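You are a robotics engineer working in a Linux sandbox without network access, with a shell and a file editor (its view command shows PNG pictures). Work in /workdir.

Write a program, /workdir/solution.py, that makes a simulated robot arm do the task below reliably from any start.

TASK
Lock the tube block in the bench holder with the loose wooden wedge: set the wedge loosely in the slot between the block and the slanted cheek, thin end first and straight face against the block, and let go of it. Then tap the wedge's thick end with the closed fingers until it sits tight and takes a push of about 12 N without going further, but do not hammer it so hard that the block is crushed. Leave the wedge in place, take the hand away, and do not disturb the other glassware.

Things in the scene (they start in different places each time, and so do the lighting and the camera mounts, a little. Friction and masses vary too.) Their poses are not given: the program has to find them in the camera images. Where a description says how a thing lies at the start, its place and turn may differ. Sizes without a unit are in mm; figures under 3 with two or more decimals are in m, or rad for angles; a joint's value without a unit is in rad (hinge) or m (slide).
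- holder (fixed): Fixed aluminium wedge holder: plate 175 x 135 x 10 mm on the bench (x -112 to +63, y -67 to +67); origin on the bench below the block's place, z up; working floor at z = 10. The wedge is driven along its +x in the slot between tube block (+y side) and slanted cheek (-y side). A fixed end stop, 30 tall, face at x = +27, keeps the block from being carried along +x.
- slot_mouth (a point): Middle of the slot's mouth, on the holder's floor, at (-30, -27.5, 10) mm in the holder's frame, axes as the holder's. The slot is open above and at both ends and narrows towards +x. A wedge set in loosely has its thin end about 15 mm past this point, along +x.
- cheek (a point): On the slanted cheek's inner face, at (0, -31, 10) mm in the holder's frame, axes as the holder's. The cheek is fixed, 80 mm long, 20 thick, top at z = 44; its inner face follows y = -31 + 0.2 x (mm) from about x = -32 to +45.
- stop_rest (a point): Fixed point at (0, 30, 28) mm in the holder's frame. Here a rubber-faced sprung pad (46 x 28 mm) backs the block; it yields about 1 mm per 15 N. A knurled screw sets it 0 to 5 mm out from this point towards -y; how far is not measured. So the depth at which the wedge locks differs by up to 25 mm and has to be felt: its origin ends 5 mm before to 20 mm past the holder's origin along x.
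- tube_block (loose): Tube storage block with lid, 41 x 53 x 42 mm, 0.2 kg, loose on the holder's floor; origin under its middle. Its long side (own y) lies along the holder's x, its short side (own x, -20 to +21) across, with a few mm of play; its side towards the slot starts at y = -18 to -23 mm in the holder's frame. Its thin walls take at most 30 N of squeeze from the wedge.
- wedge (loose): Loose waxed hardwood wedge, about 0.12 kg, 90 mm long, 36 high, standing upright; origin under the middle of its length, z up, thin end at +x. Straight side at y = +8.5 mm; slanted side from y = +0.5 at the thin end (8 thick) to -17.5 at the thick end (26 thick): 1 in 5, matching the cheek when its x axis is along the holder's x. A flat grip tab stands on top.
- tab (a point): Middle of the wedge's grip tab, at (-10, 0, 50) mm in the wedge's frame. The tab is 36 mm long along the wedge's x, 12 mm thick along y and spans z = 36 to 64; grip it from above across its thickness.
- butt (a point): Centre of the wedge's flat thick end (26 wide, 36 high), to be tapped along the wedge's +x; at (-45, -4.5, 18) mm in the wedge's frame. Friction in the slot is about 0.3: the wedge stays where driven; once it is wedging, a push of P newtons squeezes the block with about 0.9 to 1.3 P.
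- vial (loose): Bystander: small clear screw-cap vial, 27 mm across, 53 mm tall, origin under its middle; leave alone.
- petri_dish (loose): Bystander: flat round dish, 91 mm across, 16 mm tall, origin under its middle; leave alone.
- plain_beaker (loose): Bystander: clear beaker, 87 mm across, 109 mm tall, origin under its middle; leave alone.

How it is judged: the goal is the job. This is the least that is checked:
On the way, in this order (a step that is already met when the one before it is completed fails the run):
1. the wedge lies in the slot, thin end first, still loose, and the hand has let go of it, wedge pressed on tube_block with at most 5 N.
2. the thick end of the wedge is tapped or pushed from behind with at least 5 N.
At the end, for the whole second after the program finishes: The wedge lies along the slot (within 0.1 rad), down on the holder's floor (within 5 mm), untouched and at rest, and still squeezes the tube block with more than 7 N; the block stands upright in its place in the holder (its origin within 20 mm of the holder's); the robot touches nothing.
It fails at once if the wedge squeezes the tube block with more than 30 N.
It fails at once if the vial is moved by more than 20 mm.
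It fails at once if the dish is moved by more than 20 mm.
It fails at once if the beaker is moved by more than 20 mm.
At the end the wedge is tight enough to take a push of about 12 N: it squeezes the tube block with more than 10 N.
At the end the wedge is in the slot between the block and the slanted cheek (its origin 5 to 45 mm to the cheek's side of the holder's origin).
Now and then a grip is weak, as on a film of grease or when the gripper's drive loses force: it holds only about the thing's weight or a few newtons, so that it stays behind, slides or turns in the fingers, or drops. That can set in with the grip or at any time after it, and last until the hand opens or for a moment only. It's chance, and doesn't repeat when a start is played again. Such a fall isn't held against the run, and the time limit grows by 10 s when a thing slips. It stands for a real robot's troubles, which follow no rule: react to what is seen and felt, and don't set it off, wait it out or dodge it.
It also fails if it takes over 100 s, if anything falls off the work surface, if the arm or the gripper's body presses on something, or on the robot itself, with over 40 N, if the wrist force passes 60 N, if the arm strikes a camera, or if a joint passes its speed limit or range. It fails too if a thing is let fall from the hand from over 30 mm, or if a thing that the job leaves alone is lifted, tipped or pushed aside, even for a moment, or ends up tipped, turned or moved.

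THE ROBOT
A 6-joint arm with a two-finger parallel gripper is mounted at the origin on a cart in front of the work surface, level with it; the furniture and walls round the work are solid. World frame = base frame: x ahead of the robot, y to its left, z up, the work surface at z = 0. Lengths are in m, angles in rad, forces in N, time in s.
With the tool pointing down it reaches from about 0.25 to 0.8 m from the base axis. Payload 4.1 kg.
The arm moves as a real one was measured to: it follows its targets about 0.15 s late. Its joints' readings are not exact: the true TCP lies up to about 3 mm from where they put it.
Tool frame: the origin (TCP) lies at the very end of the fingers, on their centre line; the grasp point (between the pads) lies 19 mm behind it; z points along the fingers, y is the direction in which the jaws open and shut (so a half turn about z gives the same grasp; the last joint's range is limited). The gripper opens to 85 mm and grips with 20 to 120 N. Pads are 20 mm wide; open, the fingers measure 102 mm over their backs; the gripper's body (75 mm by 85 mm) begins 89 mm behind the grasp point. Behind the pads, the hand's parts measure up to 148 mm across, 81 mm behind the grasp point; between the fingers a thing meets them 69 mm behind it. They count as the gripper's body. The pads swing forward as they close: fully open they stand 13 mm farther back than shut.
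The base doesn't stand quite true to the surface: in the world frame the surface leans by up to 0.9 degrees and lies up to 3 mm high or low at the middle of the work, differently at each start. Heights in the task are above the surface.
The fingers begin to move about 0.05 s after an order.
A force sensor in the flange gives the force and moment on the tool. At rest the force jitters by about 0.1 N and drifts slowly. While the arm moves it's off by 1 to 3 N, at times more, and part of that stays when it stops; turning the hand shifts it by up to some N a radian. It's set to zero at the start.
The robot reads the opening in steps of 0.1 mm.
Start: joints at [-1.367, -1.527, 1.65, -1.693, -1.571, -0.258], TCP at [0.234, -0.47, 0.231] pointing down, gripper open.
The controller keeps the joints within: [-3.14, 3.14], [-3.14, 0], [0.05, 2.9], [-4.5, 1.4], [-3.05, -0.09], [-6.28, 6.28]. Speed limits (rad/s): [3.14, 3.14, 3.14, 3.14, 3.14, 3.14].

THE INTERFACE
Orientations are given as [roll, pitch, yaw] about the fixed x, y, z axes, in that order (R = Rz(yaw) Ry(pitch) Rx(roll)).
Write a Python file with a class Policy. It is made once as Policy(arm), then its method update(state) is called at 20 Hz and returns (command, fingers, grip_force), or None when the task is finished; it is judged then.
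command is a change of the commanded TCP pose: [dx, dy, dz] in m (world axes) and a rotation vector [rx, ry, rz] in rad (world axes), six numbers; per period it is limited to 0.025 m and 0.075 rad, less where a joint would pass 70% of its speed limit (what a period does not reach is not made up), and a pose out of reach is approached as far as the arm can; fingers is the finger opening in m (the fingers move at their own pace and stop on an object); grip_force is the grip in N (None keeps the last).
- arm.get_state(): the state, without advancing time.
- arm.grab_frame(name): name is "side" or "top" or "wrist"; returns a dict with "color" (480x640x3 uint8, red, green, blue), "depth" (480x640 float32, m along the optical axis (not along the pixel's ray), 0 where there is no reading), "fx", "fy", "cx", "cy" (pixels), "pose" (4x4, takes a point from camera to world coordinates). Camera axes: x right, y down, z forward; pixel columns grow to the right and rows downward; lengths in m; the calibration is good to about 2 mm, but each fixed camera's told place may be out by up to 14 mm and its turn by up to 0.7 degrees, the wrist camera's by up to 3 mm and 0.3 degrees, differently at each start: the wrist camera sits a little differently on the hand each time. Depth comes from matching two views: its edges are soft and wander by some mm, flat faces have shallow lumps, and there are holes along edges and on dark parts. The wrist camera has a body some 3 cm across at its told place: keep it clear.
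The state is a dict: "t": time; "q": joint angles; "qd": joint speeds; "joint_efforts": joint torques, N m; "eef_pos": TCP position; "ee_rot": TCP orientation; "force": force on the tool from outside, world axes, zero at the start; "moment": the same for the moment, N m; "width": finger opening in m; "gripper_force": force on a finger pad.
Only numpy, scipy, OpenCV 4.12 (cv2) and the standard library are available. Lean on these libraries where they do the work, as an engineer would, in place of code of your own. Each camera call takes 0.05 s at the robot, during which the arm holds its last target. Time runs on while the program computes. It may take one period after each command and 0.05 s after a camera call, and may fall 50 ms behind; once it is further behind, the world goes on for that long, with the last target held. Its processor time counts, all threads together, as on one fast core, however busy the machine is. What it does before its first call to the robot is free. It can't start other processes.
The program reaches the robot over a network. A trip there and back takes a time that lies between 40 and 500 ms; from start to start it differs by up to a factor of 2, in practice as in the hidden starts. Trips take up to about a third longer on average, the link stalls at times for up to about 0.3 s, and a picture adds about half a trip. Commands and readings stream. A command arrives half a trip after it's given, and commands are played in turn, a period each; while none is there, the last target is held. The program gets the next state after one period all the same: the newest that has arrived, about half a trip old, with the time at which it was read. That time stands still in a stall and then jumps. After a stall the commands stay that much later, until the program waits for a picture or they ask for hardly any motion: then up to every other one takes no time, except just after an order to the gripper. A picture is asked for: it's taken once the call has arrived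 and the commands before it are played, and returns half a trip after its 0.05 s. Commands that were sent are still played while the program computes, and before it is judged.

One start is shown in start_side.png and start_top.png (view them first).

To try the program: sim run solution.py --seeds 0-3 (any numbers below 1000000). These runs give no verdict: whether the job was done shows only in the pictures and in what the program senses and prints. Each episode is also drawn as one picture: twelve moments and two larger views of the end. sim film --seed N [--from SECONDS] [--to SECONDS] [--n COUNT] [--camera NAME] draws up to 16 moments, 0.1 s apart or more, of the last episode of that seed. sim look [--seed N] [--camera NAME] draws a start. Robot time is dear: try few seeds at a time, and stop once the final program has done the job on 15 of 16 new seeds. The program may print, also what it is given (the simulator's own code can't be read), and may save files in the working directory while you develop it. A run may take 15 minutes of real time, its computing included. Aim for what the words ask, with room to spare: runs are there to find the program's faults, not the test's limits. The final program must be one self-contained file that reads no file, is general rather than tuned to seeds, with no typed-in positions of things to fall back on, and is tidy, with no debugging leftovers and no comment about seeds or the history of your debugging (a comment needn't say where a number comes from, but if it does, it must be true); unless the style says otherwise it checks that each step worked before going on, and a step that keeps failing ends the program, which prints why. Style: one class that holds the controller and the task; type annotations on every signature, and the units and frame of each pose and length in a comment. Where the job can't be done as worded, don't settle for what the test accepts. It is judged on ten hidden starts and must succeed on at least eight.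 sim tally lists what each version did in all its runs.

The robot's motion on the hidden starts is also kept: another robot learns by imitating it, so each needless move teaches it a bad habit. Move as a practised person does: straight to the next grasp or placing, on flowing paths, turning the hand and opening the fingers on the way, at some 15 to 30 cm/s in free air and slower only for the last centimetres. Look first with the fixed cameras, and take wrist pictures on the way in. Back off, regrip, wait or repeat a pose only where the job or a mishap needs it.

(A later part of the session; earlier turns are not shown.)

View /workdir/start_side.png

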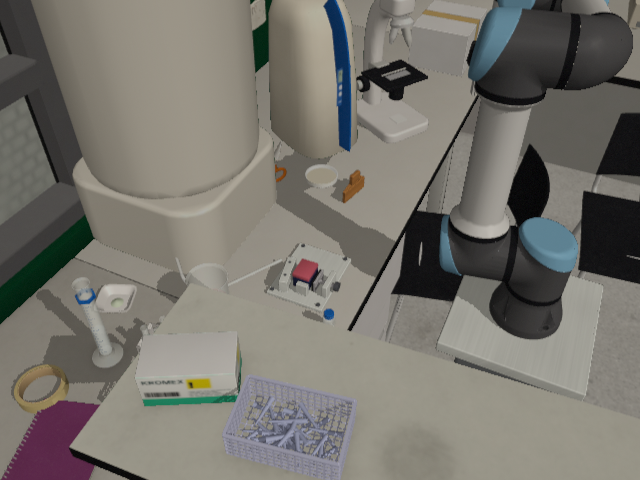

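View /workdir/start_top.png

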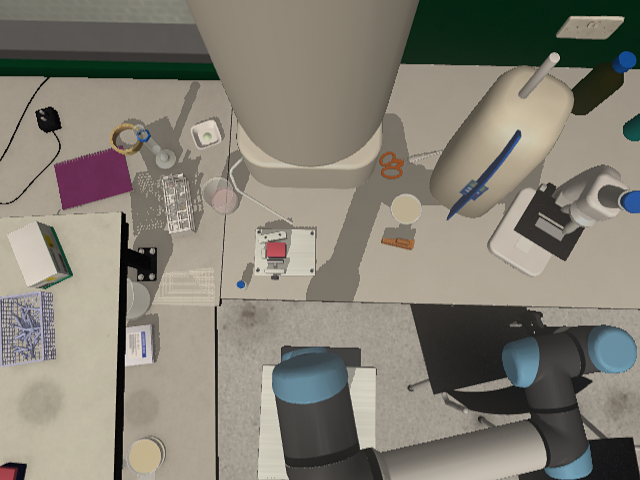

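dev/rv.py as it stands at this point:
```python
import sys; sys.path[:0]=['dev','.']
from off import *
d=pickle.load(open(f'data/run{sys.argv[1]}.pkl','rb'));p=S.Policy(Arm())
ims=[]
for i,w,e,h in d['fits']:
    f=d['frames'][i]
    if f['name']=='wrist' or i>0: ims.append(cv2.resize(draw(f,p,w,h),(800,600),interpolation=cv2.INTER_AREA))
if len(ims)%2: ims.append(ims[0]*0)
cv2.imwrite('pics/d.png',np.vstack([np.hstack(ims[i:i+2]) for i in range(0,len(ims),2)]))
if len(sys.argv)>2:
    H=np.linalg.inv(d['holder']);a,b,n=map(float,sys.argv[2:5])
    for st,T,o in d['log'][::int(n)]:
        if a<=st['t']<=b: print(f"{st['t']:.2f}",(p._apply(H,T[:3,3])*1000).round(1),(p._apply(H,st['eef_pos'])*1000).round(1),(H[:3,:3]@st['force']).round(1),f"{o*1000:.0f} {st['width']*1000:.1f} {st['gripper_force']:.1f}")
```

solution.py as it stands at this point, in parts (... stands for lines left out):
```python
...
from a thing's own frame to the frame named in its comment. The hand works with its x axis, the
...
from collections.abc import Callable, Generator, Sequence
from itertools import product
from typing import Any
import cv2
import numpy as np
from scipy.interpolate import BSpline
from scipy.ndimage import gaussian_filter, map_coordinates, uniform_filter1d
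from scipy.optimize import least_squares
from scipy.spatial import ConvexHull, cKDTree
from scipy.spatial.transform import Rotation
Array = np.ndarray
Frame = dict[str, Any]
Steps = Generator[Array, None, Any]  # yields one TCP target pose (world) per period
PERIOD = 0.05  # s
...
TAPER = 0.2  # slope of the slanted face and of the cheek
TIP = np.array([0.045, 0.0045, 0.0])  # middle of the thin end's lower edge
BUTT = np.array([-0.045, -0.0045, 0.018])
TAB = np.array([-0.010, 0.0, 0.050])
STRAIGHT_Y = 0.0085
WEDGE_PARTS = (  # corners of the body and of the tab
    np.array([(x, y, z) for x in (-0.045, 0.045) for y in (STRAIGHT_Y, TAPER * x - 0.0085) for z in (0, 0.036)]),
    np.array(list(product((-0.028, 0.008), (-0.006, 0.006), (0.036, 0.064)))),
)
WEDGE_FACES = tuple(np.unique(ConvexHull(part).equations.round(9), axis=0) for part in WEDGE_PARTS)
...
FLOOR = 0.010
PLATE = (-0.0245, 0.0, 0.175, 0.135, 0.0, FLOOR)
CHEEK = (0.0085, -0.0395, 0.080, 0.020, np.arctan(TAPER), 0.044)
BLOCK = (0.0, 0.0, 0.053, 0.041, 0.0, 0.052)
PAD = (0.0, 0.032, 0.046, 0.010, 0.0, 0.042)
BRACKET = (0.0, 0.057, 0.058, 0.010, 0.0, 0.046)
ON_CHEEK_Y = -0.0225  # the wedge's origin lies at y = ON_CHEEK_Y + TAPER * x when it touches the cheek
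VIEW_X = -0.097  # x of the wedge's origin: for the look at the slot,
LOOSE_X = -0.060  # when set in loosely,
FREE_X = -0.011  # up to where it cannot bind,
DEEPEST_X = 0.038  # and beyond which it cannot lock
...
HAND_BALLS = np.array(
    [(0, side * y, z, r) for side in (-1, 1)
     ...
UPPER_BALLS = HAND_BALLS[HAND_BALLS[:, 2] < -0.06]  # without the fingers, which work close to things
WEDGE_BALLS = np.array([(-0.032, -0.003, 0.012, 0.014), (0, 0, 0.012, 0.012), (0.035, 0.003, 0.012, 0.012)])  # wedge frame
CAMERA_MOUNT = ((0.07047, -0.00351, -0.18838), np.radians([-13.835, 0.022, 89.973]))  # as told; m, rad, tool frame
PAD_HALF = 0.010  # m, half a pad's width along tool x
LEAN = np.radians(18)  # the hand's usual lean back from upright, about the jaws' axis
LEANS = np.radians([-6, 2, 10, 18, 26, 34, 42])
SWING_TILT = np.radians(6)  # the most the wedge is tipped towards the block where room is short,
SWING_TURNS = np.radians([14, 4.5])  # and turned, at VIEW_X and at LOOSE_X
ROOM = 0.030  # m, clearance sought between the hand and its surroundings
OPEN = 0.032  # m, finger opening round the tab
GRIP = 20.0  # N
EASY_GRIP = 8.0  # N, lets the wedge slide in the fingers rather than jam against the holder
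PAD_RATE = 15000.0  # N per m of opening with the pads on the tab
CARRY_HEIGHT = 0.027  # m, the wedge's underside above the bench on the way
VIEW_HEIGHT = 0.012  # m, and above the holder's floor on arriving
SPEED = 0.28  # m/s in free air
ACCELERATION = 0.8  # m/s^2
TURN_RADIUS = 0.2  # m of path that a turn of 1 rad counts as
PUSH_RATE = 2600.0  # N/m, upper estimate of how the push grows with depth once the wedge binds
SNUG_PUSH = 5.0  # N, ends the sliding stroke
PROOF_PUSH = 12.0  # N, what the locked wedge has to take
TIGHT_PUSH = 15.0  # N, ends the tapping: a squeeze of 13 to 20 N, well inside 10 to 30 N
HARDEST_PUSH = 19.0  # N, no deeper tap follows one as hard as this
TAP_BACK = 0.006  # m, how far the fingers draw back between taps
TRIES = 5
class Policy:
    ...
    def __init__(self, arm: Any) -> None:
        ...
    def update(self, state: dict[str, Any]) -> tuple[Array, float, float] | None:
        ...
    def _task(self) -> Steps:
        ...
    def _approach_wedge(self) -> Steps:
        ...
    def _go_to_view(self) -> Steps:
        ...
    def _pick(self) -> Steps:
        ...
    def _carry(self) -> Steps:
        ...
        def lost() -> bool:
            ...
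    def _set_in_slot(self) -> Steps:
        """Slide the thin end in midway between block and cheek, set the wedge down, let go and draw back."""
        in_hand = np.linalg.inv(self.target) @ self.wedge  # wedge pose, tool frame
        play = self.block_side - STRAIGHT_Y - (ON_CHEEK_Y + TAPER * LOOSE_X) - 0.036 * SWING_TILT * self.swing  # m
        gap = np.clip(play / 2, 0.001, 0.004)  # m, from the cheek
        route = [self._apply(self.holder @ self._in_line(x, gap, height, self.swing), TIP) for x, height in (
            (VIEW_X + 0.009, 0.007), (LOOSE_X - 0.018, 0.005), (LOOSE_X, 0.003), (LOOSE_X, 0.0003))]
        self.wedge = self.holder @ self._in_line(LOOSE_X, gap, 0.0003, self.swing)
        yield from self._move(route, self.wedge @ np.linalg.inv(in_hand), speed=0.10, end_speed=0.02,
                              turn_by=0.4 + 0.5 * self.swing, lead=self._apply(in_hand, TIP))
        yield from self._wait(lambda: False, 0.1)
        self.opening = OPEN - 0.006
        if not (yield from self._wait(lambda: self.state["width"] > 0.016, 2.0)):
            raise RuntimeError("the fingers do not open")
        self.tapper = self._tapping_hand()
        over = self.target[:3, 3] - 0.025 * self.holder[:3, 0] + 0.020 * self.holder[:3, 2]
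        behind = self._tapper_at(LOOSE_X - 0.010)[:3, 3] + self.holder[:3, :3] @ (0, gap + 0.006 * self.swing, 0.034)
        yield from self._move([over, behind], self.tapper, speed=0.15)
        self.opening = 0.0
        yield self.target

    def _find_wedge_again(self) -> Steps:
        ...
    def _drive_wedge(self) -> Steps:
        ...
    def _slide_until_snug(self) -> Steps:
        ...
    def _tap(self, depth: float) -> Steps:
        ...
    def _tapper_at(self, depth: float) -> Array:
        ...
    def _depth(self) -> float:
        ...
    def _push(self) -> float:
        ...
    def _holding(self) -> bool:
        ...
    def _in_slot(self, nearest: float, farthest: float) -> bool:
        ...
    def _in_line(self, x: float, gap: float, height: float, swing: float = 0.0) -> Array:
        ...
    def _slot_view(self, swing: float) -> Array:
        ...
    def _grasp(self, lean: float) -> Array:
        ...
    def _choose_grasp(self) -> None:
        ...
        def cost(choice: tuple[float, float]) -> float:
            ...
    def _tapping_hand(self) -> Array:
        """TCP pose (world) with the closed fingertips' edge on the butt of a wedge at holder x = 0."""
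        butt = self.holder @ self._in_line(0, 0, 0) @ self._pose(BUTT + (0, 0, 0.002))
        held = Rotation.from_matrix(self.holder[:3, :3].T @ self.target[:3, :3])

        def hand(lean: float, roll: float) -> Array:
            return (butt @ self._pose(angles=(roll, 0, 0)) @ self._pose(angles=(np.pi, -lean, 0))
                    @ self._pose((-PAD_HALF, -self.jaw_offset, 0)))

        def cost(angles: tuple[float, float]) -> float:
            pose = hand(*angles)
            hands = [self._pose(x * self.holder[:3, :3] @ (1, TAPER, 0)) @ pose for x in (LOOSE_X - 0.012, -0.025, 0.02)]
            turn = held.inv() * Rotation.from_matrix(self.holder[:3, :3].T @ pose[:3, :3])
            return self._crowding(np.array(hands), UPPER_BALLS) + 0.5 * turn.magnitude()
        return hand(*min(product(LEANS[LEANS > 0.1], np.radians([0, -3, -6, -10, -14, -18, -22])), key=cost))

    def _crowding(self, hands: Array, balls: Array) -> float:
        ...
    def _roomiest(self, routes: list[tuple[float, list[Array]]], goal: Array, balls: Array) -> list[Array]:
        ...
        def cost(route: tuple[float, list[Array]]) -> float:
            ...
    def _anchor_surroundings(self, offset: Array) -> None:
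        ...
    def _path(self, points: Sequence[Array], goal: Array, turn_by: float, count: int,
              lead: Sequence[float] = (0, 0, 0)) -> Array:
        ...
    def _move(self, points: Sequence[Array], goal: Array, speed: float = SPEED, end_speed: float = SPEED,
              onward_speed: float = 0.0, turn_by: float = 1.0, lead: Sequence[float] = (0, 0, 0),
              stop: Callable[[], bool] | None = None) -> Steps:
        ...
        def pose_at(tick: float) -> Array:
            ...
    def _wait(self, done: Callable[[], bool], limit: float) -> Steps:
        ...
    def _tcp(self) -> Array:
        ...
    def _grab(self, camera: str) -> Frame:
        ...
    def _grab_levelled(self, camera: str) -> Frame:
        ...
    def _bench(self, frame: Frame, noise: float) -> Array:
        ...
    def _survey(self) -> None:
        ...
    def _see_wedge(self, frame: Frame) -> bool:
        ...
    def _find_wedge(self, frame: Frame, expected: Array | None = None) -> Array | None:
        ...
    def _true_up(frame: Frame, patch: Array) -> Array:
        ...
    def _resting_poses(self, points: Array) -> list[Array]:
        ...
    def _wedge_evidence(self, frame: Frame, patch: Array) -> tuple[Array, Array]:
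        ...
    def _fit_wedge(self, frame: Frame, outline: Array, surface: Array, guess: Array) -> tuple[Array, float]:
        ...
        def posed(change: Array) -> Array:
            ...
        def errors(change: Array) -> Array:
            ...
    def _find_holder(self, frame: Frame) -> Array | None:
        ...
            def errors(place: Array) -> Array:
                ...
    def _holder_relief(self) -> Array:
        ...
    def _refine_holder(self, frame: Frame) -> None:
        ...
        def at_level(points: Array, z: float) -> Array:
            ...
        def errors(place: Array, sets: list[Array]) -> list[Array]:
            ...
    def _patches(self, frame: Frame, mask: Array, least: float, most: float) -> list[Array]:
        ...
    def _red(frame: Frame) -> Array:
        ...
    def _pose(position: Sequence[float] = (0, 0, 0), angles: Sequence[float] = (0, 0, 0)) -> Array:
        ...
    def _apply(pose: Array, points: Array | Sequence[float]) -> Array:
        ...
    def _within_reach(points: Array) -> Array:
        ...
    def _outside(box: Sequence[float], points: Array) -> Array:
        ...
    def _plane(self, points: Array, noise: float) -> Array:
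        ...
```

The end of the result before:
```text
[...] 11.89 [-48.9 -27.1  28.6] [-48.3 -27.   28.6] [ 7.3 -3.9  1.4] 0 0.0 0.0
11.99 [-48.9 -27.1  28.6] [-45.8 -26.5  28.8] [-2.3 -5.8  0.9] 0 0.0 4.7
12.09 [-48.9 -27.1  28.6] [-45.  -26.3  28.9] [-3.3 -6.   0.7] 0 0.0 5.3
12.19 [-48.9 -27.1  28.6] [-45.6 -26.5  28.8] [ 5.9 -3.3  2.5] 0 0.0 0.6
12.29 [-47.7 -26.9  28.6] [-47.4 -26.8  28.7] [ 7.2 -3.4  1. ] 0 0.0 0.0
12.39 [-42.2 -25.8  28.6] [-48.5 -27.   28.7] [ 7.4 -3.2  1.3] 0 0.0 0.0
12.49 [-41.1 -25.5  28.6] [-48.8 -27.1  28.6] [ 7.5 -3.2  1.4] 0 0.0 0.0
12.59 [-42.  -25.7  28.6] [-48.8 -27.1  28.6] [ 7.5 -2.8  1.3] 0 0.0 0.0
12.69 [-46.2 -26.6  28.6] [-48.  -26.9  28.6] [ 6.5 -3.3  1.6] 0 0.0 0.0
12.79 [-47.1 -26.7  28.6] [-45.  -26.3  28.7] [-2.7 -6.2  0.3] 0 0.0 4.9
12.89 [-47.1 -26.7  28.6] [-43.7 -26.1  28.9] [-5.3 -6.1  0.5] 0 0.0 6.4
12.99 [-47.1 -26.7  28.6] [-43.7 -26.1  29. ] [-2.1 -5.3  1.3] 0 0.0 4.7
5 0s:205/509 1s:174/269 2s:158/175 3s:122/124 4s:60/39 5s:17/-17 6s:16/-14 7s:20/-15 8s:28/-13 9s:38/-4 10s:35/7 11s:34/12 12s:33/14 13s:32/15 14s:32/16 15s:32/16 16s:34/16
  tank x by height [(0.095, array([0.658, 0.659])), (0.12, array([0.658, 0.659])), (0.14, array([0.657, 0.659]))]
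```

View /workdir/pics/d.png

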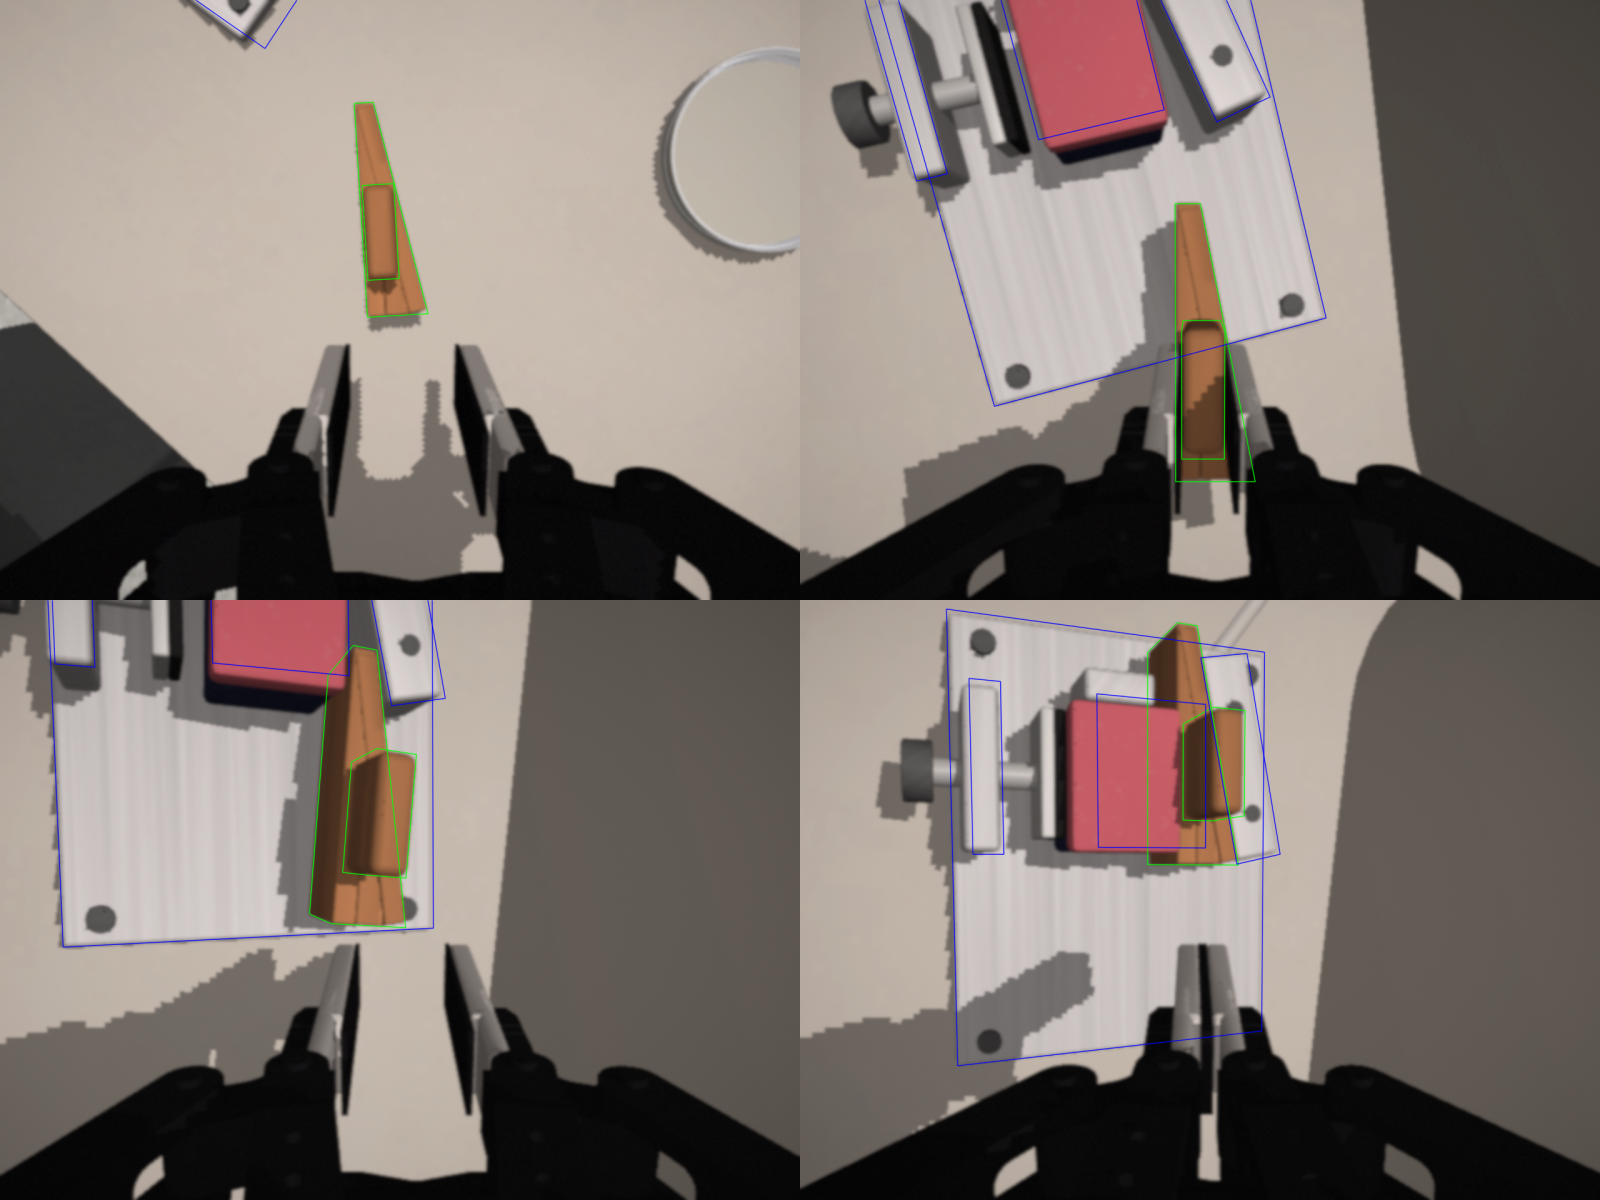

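```bash
cd /workdir; python3 - <<'E'
exec(open('dev/ed.py').read())
rep("np.radians([14, 4.5])","np.radians([14, 3])")
rep("product(LEANS[LEANS > 0.1], np.radians([0, -3, -6, -10, -14, -18, -22]))","product(LEANS[LEANS >= LEAN], np.radians([0, -4, -8, -12, -17]))")
rep('''            return (butt @ self._pose(angles=(roll, 0, 0)) @ self._pose(angles=(np.pi, -lean, 0))''','''            return (butt @ self._pose((0, 0.008 * roll, 0), (roll, 0, 0)) @ self._pose(angles=(np.pi, -lean, 0))''')
rep('''        self.tapper = self._tapping_hand()
        over''','''        self.wedge = self.holder @ self._in_line(LOOSE_X, gap, 0)
        self.tapper = self._tapping_hand()
        over''')
rep('''        self.wedge = self.holder @ self._in_line(LOOSE_X, gap, 0.0003, self.swing)
        yield from self._move(route, self.wedge @ np.linalg.inv(in_hand), speed''','''        goal = self.holder @ self._in_line(LOOSE_X, gap, 0, self.swing) @ np.linalg.inv(in_hand)  # TCP pose, world
        yield from self._move(route, goal, speed''')
save()
E
python3 dev/mk.py; sim run dev/run.py --seeds 100-107 | cut -c1-170
```

```text
seed 100: ran (16.66 s, 0.09 s of it while the program computed)
  peaks (forces smoothed over 0.04 s; joint_speed as a share of its limit): {'wrist_N': 15.36, 'joint_speed': 0.39}
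  printed:
    0.23 wedge [ 465.3 -348.3   -0.2] [-0. -0. 59.] in holder [ 465.3 -348.3   -0.2] [-0. -0. 59.] [0.9, 0.86] 0.04s
     lean 18.0 swing 0.0
    2.53 wedge [ 469.2 -328.5   -0.6] [-0.  -0.1 58.7] in holder [-258.8  -30.5   -0.6] [ -0.   -0.1 -17. ] [0.85] 0.02s
    5.19 wedge [ 518.  -163.7   20.1] [-0.   0.6 74.2] in holder [-107.3  -38.5   22.8] [-0.   0.6 -1.5] [0.73] 0.02s
     holder [507.4 -52.5  -1.1] [ 0.4  0.4 75.4] corr [-2.1 -0.8  1.6] [ 0.4  0.4 -0.3] block -20.5 jaw -0.2
     taphand [-54.5 -27.2  26.9] [180. -18.   0.]
    7.21 wedge [ 522.8 -119.6    8.7] [ 0.3 -0.1 75.9] in holder [-61.2 -31.7   9.6] [-0.  -0.5  0.5] [0.83] 0.02s
    tap 0.0102 0.0082 11.1
    tap 0.0120 0.0097 14.2
    tap 0.0127 0.0103 14.6
    tap 0.0133 0.0108 16.0
    proof 0.0133 0.0107 15.6
    15.28 wedge [529.9 -50.6   8.5] [ 0.3 -0.1 75.1] in holder [  7.4 -21.3   9.8] [-0.  -0.5 -0.3] [0.86] 0.02s
    Locked: the wedge took 15.6 N without going further.
    saved 8 t 14.9583
seed 101: ran (16.88 s, 0.09 s of it while the program computed)
  peaks (forces smoothed over 0.04 s; joint_speed as a share of its limit): {'wrist_N': 15.12, 'joint_speed': 0.35}
  printed:
    0.25 wedge [ 512.2 -188.3   -0.1] [-0.  -0.  82.9] in holder [ 512.2 -188.3   -0.1] [-0.  -0.  82.9] [0.97, 0.85] 0.04s
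     lean 18.0 swing 0.0
    2.88 wedge [ 509.8 -186.7    0. ] [-0.1  0.1 83.8] in holder [-306.6  -31.     0. ] [-0.1  0.1 -4. ] [0.88] 0.02s
    5.71 wedge [523.6  13.7  18.6] [-0.   0.3 87.9] in holder [-107.4  -39.6   22.7] [-0.   0.3  0.1] [0.78] 0.02s
     holder [486.2 119.9  -2.1] [-1.   0.6 88.3] corr [-2.7  1.9  2. ] [-1.   0.6  0.5] block -20.4 jaw 0.8
     taphand [-54.5 -26.2  26.9] [180. -18.   0.]
    7.80 wedge [514.6  58.3   8.6] [-1.1 -0.3 88.2] in holder [-60.8 -30.4   9.5] [-0.1 -0.9 -0.1] [0.81] 0.02s
    tap 0.0149 0.0129 11.3
    tap 0.0167 0.0143 13.7
    tap 0.0176 0.0151 16.3
    proof 0.0176 0.0151 15.2
    15.49 wedge [507.  131.1   7.7] [-1.1  0.3 88.1] in holder [ 11.8 -20.7   9.6] [-0.1 -0.3 -0.2] [0.86] 0.02s
    Locked: the wedge took 15.2 N without going further.
    saved 7 t 15.15
seed 102: ran (14.07 s, 0.51 s of it while the program computed)
  peaks (forces smoothed over 0.04 s; joint_speed as a share of its limit): {'wrist_N': 7.27, 'joint_speed': 0.59}
  printed:
    0.25 wedge [ 533.6 -387.8   -0.1] [-0. -0. 62.] in holder [ 533.6 -387.8   -0.1] [-0. -0. 62.] [0.97, 0.88] 0.03s
     lean 18.0 swing 0.0
    2.64 wedge [ 519.6 -396.3   -6.4] [-0.2 -0.6 62.4] in holder [-478.7 -121.5   -6.4] [ -0.2  -0.6 -18.1] [0.86] 0.03s
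    6.14 wedge [476.7 -73.   15. ] [-0.1 24.6 81.2] in holder [-156.2  -38.3   20.3] [-0.1 24.6  0.7] [0.8] 0.05s
    The wedge slipped from the fingers.
     lean 18.0 swing 0.0
    7.75 wedge None in holder None [0.25, 0.56, 0.42] 0.11s
    8.22 wedge [444.2 -84.9  -5.4] [ 0.  -0.  55.2] in holder [-173.3   -8.2   -0.1] [  0.   -0.  -25.4] [0.8] 0.03s
     lean 18.0 swing 0.0
    9.28 wedge None in holder None [0.37, 0.43, 0.32] 0.08s
    9.72 wedge [458.  -75.5   0. ] [  -0.    -0.  -109.3] in holder [-161.8  -20.3    5.4] [ -0.   -0.  170.2] [0.65, 0.64, 0.66] 0.05s
     lean 18.0 swing 0.0
    12.55 wedge None in holder None [0.41, 0.5, 0.42] 0.09s
    Gave up: no camera finds the wedge
    saved 9 t 12.1833
seed 103: ran (17.08 s, 0.08 s of it while the program computed)
  peaks (forces smoothed over 0.04 s; joint_speed as a share of its limit): {'wrist_N': 14.56, 'joint_speed': 0.4}
  printed:
    0.24 wedge [ 417.1 -356.6   -0.1] [-0.  -0.  87.7] in holder [ 417.1 -356.6   -0.1] [-0.  -0.  87.7] [0.95, 0.84] 0.04s
     lean 18.0 swing 0.0
    2.91 wedge [ 413.9 -380.9   -4.5] [-0.  -0.  87.2] in holder [-373.8   98.5   -4.5] [-0.  -0.  -7.1] [0.86] 0.03s
    5.89 wedge [ 520.6 -126.8   16.4] [-0.   0.  92.7] in holder [-104.3  -31.7   22.4] [-0.   0.  -1.6] [0.74] 0.02s
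     holder [482.2 -27.3  -3.8] [-0.5  0.2 94.1] corr [-2.2 -0.9  2.2] [-0.5  0.2 -0.1] block -21.7 jaw 0.7
     taphand [-54.5 -26.3  26.9] [180. -18.   0.]
    7.92 wedge [519.  -84.5   6.4] [-0.5 -0.4 95.6] in holder [-59.8 -32.6   9.8] [-0.1 -0.6  1.5] [0.82] 0.02s
    tap 0.0148 0.0126 11.0
    tap 0.0166 0.0141 14.1
    tap 0.0173 0.0148 15.3
    proof 0.0173 0.0148 14.1
    15.69 wedge [501.3 -12.9   6.4] [-0.5 -0.4 93.9] in holder [ 12.9 -20.2  10.1] [-0.  -0.6 -0.2] [0.85] 0.02s
    Locked: the wedge took 14.1 N without going further.
    saved 6 t 15.325
seed 104: ran (16.45 s, 0.09 s of it while the program computed)
  peaks (forces smoothed over 0.04 s; joint_speed as a share of its limit): {'wrist_N': 15.2, 'joint_speed': 0.36}
  printed:
    0.24 wedge [ 466.2 -180.4   -0.2] [-0.   0.  74.4] in holder [ 466.2 -180.4   -0.2] [-0.   0.  74.4] [0.96, 0.85] 0.04s
     lean 18.0 swing 0.0
    2.80 wedge [ 478.  -188.1   -1.1] [-0.2 -0.8 74.5] in holder [-331.3  -81.3   -1.1] [-0.2 -0.8 -2.4] [0.88] 0.03s
    5.61 wedge [500.6  31.5  21.6] [ 0.   0.3 77.3] in holder [-107.5  -40.2   22.1] [0.  0.3 0.4] [0.77] 0.02s
     holder [485.8 144.8   1.2] [ 0.2 -0.3 77.4] corr [-0.6 -0.2  1.7] [ 0.2 -0.3  0.6] block -20.6 jaw 0.1
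     taphand [-54.5 -26.9  26.9] [180. -18.   0.]
    7.71 wedge [503.1  79.7  10.4] [ 0.2 -1.1 76.8] in holder [-59.7 -31.    9.6] [-0.  -0.8 -0.6] [0.84] 0.02s
    tap 0.0071 0.0052 12.0
    tap 0.0086 0.0066 14.8
    tap 0.0091 0.0070 15.8
    proof 0.0091 0.0070 14.4
    15.05 wedge [508.4 143.8  10.8] [ 0.2 -1.  77.2] in holder [  4.  -22.2   9.7] [-0.  -0.8 -0.2] [0.86] 0.02s
    Locked: the wedge took 14.4 N without going further.
    saved 10 t 14.7083
seed 105: ran (19.47 s, 0.12 s of it while the program computed)
  peaks (forces smoothed over 0.04 s; joint_speed as a share of its limit): {'wrist_N': 15.45, 'joint_speed': 0.38}
  printed:
    0.29 wedge [ 467.  -301.6   -0.1] [-0.  -0.  87.2] in holder [ 467.  -301.6   -0.1] [-0.  -0.  87.2] [0.69, 0.66, 0.97, 0.87] 0.08s
     lean 18.0 swing 0.0
    3.09 wedge [ 458.9 -320.8    4.1] [ 0.  -0.3 87.3] in holder [-466.9  -69.5    4.1] [ 0.  -0.3  4.6] [0.88] 0.03s
    6.41 wedge [469.6  19.9  23.6] [ 0.   0.6 83. ] in holder [-107.4  -42.5   22.2] [0.  0.6 0.3] [0.82] 0.02s
     holder [435.4 131.1   3.2] [ 0.3  0.2 86.4] corr [-1.5  5.6  1.8] [0.3 0.2 3.6] block -22.0 jaw 2.5
     taphand [-54.5 -24.5  26.9] [180. -18.   0.]
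    8.62 wedge [463.9  69.2  12.9] [ 0.2 -0.2 86.3] in holder [-60.  -32.3   9.6] [-0.  -0.4 -0.1] [0.85] 0.02s
    tap 0.0196 0.0176 11.9
    tap 0.0211 0.0189 14.6
    tap 0.0217 0.0195 16.4
    proof 0.0217 0.0194 15.2
    18.05 wedge [455.9 148.   12.7] [ 0.2  0.1 86.1] in holder [ 18.2 -19.4   9.7] [-0.  -0.1 -0.2] [0.87] 0.02s
    Locked: the wedge took 15.2 N without going further.
    saved 12 t 17.5667
seed 106: ran (17.22 s, 0.09 s of it while the program computed)
  peaks (forces smoothed over 0.04 s; joint_speed as a share of its limit): {'wrist_N': 14.53, 'joint_speed': 0.37}
  printed:
    0.29 wedge [ 504.5 -341.7   -0.1] [-0.  -0.  44.6] in holder [ 504.5 -341.7   -0.1] [-0.  -0.  44.6] [0.98, 0.86] 0.04s
     lean 18.0 swing 0.0
    2.67 wedge [ 506.2 -332.    -1.2] [ 0.  -1.1 45. ] in holder [-383.2   -2.7   -1.2] [  0.   -1.1 -41.2] [0.86] 0.03s
    6.28 wedge [561.3 -50.3  23.5] [-0.  -0.1 83.6] in holder [-108.1  -37.8   22.2] [-0.  -0.1 -2.5] [0.72] 0.02s
     holder [527.5  56.3   2.5] [-0.3 -0.4 85. ] corr [-4.   2.9  1.2] [-0.3 -0.4 -1.1] block -22.7 jaw -0.0
     taphand [-54.5 -27.   26.9] [180. -18.   0.]
    8.53 wedge [554.6  -5.5  11.7] [-0.4 -1.2 86.3] in holder [-59.2 -32.4   9.5] [-0.1 -0.9  1.3] [0.82] 0.02s
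    tap 0.0003 -0.0018 11.3
    tap 0.0021 -0.0003 13.4
    tap 0.0031 0.0006 15.3
    proof 0.0031 0.0006 14.4
    15.80 wedge [550.1  53.3  12.2] [-0.3 -0.8 85.1] in holder [ -1.1 -22.8   9.7] [-0.  -0.5  0. ] [0.83] 0.02s
    Locked: the wedge took 14.4 N without going further.
    saved 11 t 15.3833
seed 107: ran (17.57 s, 0.08 s of it while the program computed)
  peaks (forces smoothed over 0.04 s; joint_speed as a share of its limit): {'wrist_N': 14.54, 'joint_speed': 0.4}
  printed:
    0.25 wedge [ 535.2 -345.    -0. ] [-0.   0.  54.1] in holder [ 535.2 -345.    -0. ] [-0.   0.  54.1] [0.97, 0.86] 0.04s
     lean 26.0 swing 0.0
    2.54 wedge [ 537.8 -330.7   -0.5] [-0.1 -0.  54.8] in holder [-264.5  -45.4   -0.5] [ -0.1  -0.  -35.6] [0.85] 0.02s
    5.40 wedge [ 528.2 -157.6   20. ] [-0.1  0.4 88.5] in holder [-105.5  -34.1   22.5] [-0.1  0.4 -1.8] [0.77] 0.02s
     holder [488.7 -51.2  -1.2] [ 0.2  0.3 91.5] corr [1.1 4.8 1.3] [0.2 0.3 1.1] block -22.2 jaw 0.7
     taphand [-54.  -26.3  25.6] [180. -26.   0.]
    7.56 wedge [ 522.3 -110.5    8.8] [ 0.1 -0.3 91.5] in holder [-60.2 -32.    9.8] [-0.1 -0.6  0.1] [0.81] 0.02s
    tap 0.0230 0.0210 11.3
    tap 0.0248 0.0225 13.2
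    tap 0.0259 0.0234 15.2
    proof 0.0259 0.0234 14.4
    16.17 wedge [506.6 -28.    8.3] [ 0.2  0.  91.3] in holder [ 22.8 -18.5   9.6] [-0.  -0.3 -0.2] [0.86] 0.01s
    Locked: the wedge took 14.4 N without going further.
    saved 13 t 15.8083
seed 100 drawn, picture: /workdir/pics/film_20_100.png
seed 101 drawn, picture: /workdir/pics/film_20_101.png
seed 102 drawn, picture: /workdir/pics/film_20_102.png
seed 103 drawn, picture: /workdir/pics/film_20_103.png
seed 104 drawn, picture: /workdir/pics/film_20_104.png
seed 105 drawn, picture: /workdir/pics/film_20_105.png
seed 106 drawn, picture: /workdir/pics/film_20_106.png
seed 107 drawn, picture: /workdir/pics/film_20_107.png
8 run
```

```bash
cd /workdir; python3 dev/rv.py 9 3.6 6.8 1; sim film --seed 102 --from 5.2 --to 8.2 --n 16 --camera wrist
```

View /workdir/pics/d.png

```text
3.64 [-474.8 -131.5   42.5] [-475.6 -131.1   45. ] [-0.1 -0.9 -0.4] 0 27.2 0.0
3.69 [-474.8 -131.5   42.5] [-475.2 -131.2   43.7] [-0.2 -0.4  0.4] 0 19.8 0.0
3.74 [-474.8 -131.5   42.5] [-475.  -131.3   43.1] [-0.5 -0.6  0.5] 0 12.3 0.4
3.79 [-474.8 -131.5   43.9] [-475.1 -131.6   43.1] [-0.5  0.9  5.3] 0 10.6 23.0
3.84 [-474.8 -131.4   46.5] [-475.1 -131.6   43.1] [-1.1  1.1  7.2] 0 10.6 23.2
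3.89 [-474.4 -131.2   51.5] [-475.1 -131.6   43.1] [-1.1  1.4  7.2] 0 10.6 23.2
3.94 [-473.3 -130.4   58.3] [-475.1 -131.6   42.9] [-0.9 -0.1  3.1] 0 10.6 23.0
3.99 [-470.6 -128.4   64.9] [-475.  -131.6   42.8] [-0.7  0.1  1.1] 0 11.5 8.8
4.04 [-466.6 -125.6   68.6] [-474.9 -131.5   42.6] [-1.1 -0.2  1. ] 0 11.5 8.1
4.09 [-460.8 -121.4   69.5] [-474.8 -131.5   42.7] [-0.7 -0.6 -0.5] 0 11.5 8.0
4.11 [-453.4 -116.    69.5] [-474.8 -131.4   42.9] [-0.7 -0.7 -0.8] 0 11.5 7.9
4.11 [-444.3 -109.5   69.6] [-474.8 -131.4   42.9] [-0.7 -0.7 -0.8] 0 11.5 7.9
4.24 [-433.6 -101.7   69.6] [-474.3 -131.    48.4] [ 0.1 -1.  -1.9] 0 11.4 8.8
4.28 [-422.2  -93.6   69.6] [-473.7 -130.6   52.2] [-0.2 -1.3 -1.6] 0 11.3 9.2
4.34 [-410.4  -86.1   69.7] [-472.5 -129.8   58. ] [-0.  -1.3 -0.4] 0 11.3 9.2
4.39 [-397.9  -79.8   69.7] [-471.7 -129.3   61.3] [-0.7 -1.6 -0.7] 0 11.1 9.2
4.44 [-385.   -74.4   69.8] [-470.1 -128.1   63.8] [-1.9 -1.6 -1.4] 0 11.0 9.2
4.49 [-371.9  -69.5   69.8] [-467.3 -126.    66.1] [-2.1 -2.4 -1.8] 0 8.9 24.0
4.54 [-358.7  -65.    69.8] [-462.8 -122.7   67.6] [-1.3 -1.1 -0.8] 0 8.9 23.8
4.59 [-345.3  -60.8   69.9] [-456.6 -118.2   68.5] [-1.  -1.2 -1.8] 0 8.9 23.8
4.64 [-331.9  -56.9   69.9] [-448.7 -112.6   69. ] [-1.8 -1.2 -1.8] 0 8.9 23.8
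4.69 [-318.4  -53.2   70. ] [-439.4 -105.9   69.3] [-1.4 -0.9 -2. ] 0 8.9 23.8
4.74 [-304.9  -49.7   70. ] [-429.1  -98.8   69.5] [-1.  -1.8 -2. ] 0 8.9 23.8
4.78 [-291.3  -46.3   70. ] [-419.8  -92.9   69.7] [-0.6 -1.2 -2.5] 0 8.9 23.8
4.83 [-277.6  -43.4   70. ] [-408.   -86.4   69.8] [-0.6 -1.4 -2.7] 0 8.9 23.8
4.89 [-263.9  -40.8   70. ] [-393.6  -79.4   69.9] [-0.3 -0.2 -0.6] 0 8.9 23.8
4.94 [-250.   -38.6   69.8] [-380.8  -74.1   70. ] [-1.  -1.  -1.8] 0 8.9 23.8
4.99 [-236.2  -36.8   69.7] [-367.8  -69.2   70. ] [-0.3 -0.5 -1.6] 0 8.9 23.8
5.04 [-222.3  -35.5   69.4] [-354.6  -64.7   70. ] [-0.7  0.3 -2. ] 0 8.9 23.8
5.09 [-208.3  -34.5   69.2] [-341.2  -60.6   70.1] [-0.3  0.  -1.9] 12 8.9 23.9
5.14 [-194.3  -33.9   68.8] [-327.8  -56.6   70.1] [-0.2 -0.8 -0.6] 12 8.9 23.8
5.19 [-180.4  -33.7   68.5] [-314.3  -53.    70.1] [-1.2 -0.9 -0.6] 12 8.9 23.9
5.23 [-166.4  -33.8   68. ] [-303.   -50.1   70.1] [-0.9 -1.9 -1.3] 12 8.9 23.9
5.29 [-152.4  -34.3   67.6] [-287.1  -46.4   70.1] [-0.3 -0.5 -2.2] 12 8.9 23.9
5.34 [-139.5  -35.1   67.1] [-273.4  -43.6   70.1] [-0.1 -1.  -1.7] 12 8.9 23.9
5.39 [-128.5  -36.    66.7] [-259.7  -41.2   70. ] [-0.1 -0.6 -0.9] 12 8.9 23.9
5.44 [-119.6  -36.9   66.3] [-245.9  -39.2   69.8] [-0.5 -0.5  0.4] 12 9.6 18.9
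5.49 [-112.7  -37.7   66. ] [-232.   -37.5   69.6] [-0.5 -0.4 -1.5] 12 11.5 3.1
5.54 [-107.7  -38.4   65.8] [-218.1  -36.2   69.3] [ 0.3  0.3 -0.9] 12 11.7 2.7
5.59 [-105.2  -38.7   65.7] [-204.2  -35.4   69. ] [-2.3  0.5 -1.5] 12 11.7 2.6
5.64 [-103.8  -38.9   65.6] [-190.3  -34.9   68.7] [-1.9 -0.3 -0.7] 12 11.7 2.6
5.69 [-103.8  -38.9   65.6] [-176.3  -34.8   68.2] [ 0.1 -0.7 -0.1] 32 11.7 2.6
6.24 [-103.8  -38.9   65.6] [-104.3  -39.3   66. ] [-1.8 -1.   5.4] 32 11.7 4.2
6.29 [-103.8  -38.9   65.6] [-104.1  -39.3   66. ] [-1.8 -1.   5.3] 32 11.7 4.1
6.34 [-103.8  -38.9   65.6] [-104.   -39.3   66. ] [-1.7 -1.2  5.3] 32 11.7 4.2
6.39 [-103.8  -38.9   65.6] [-104.   -39.3   66. ] [-1.6 -1.1  5.1] 32 11.7 4.2
6.43 [-103.8  -38.9   65.6] [-103.9  -39.3   66. ] [-2.1 -1.1  5.2] 32 11.7 4.2
6.49 [-103.8  -38.9   65.6] [-103.8  -39.1   65.8] [-0.7 -0.9 -0. ] 32 16.4 0.0
6.54 [-103.8  -38.9   66.6] [-103.8  -38.9   65.6] [-1.  -0.6 -0.2] 32 23.8 0.0
6.59 [-103.8  -38.9   69.5] [-103.8  -38.9   65.6] [-1.1 -0.7  0.4] 32 30.9 0.0
6.64 [-104.1  -38.9   74.4] [-103.8  -38.9   65.6] [-0.9 -0.8  0. ] 32 32.0 0.0
6.69 [-104.9  -38.9   81.3] [-103.8  -38.9   65.6] [-0.3 -0.7  0.1] 32 32.0 0.0
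6.74 [-107.2  -38.9   89.8] [-103.8  -38.9   65.6] [-0.8 -0.6 -0.1] 32 32.0 0.0
6.79 [-111.3  -39.    97.4] [-103.8  -38.9   65.6] [-0.6 -0.4 -0. ] 32 32.0 0.0
picture: /workdir/pics/part_0_102.png
```

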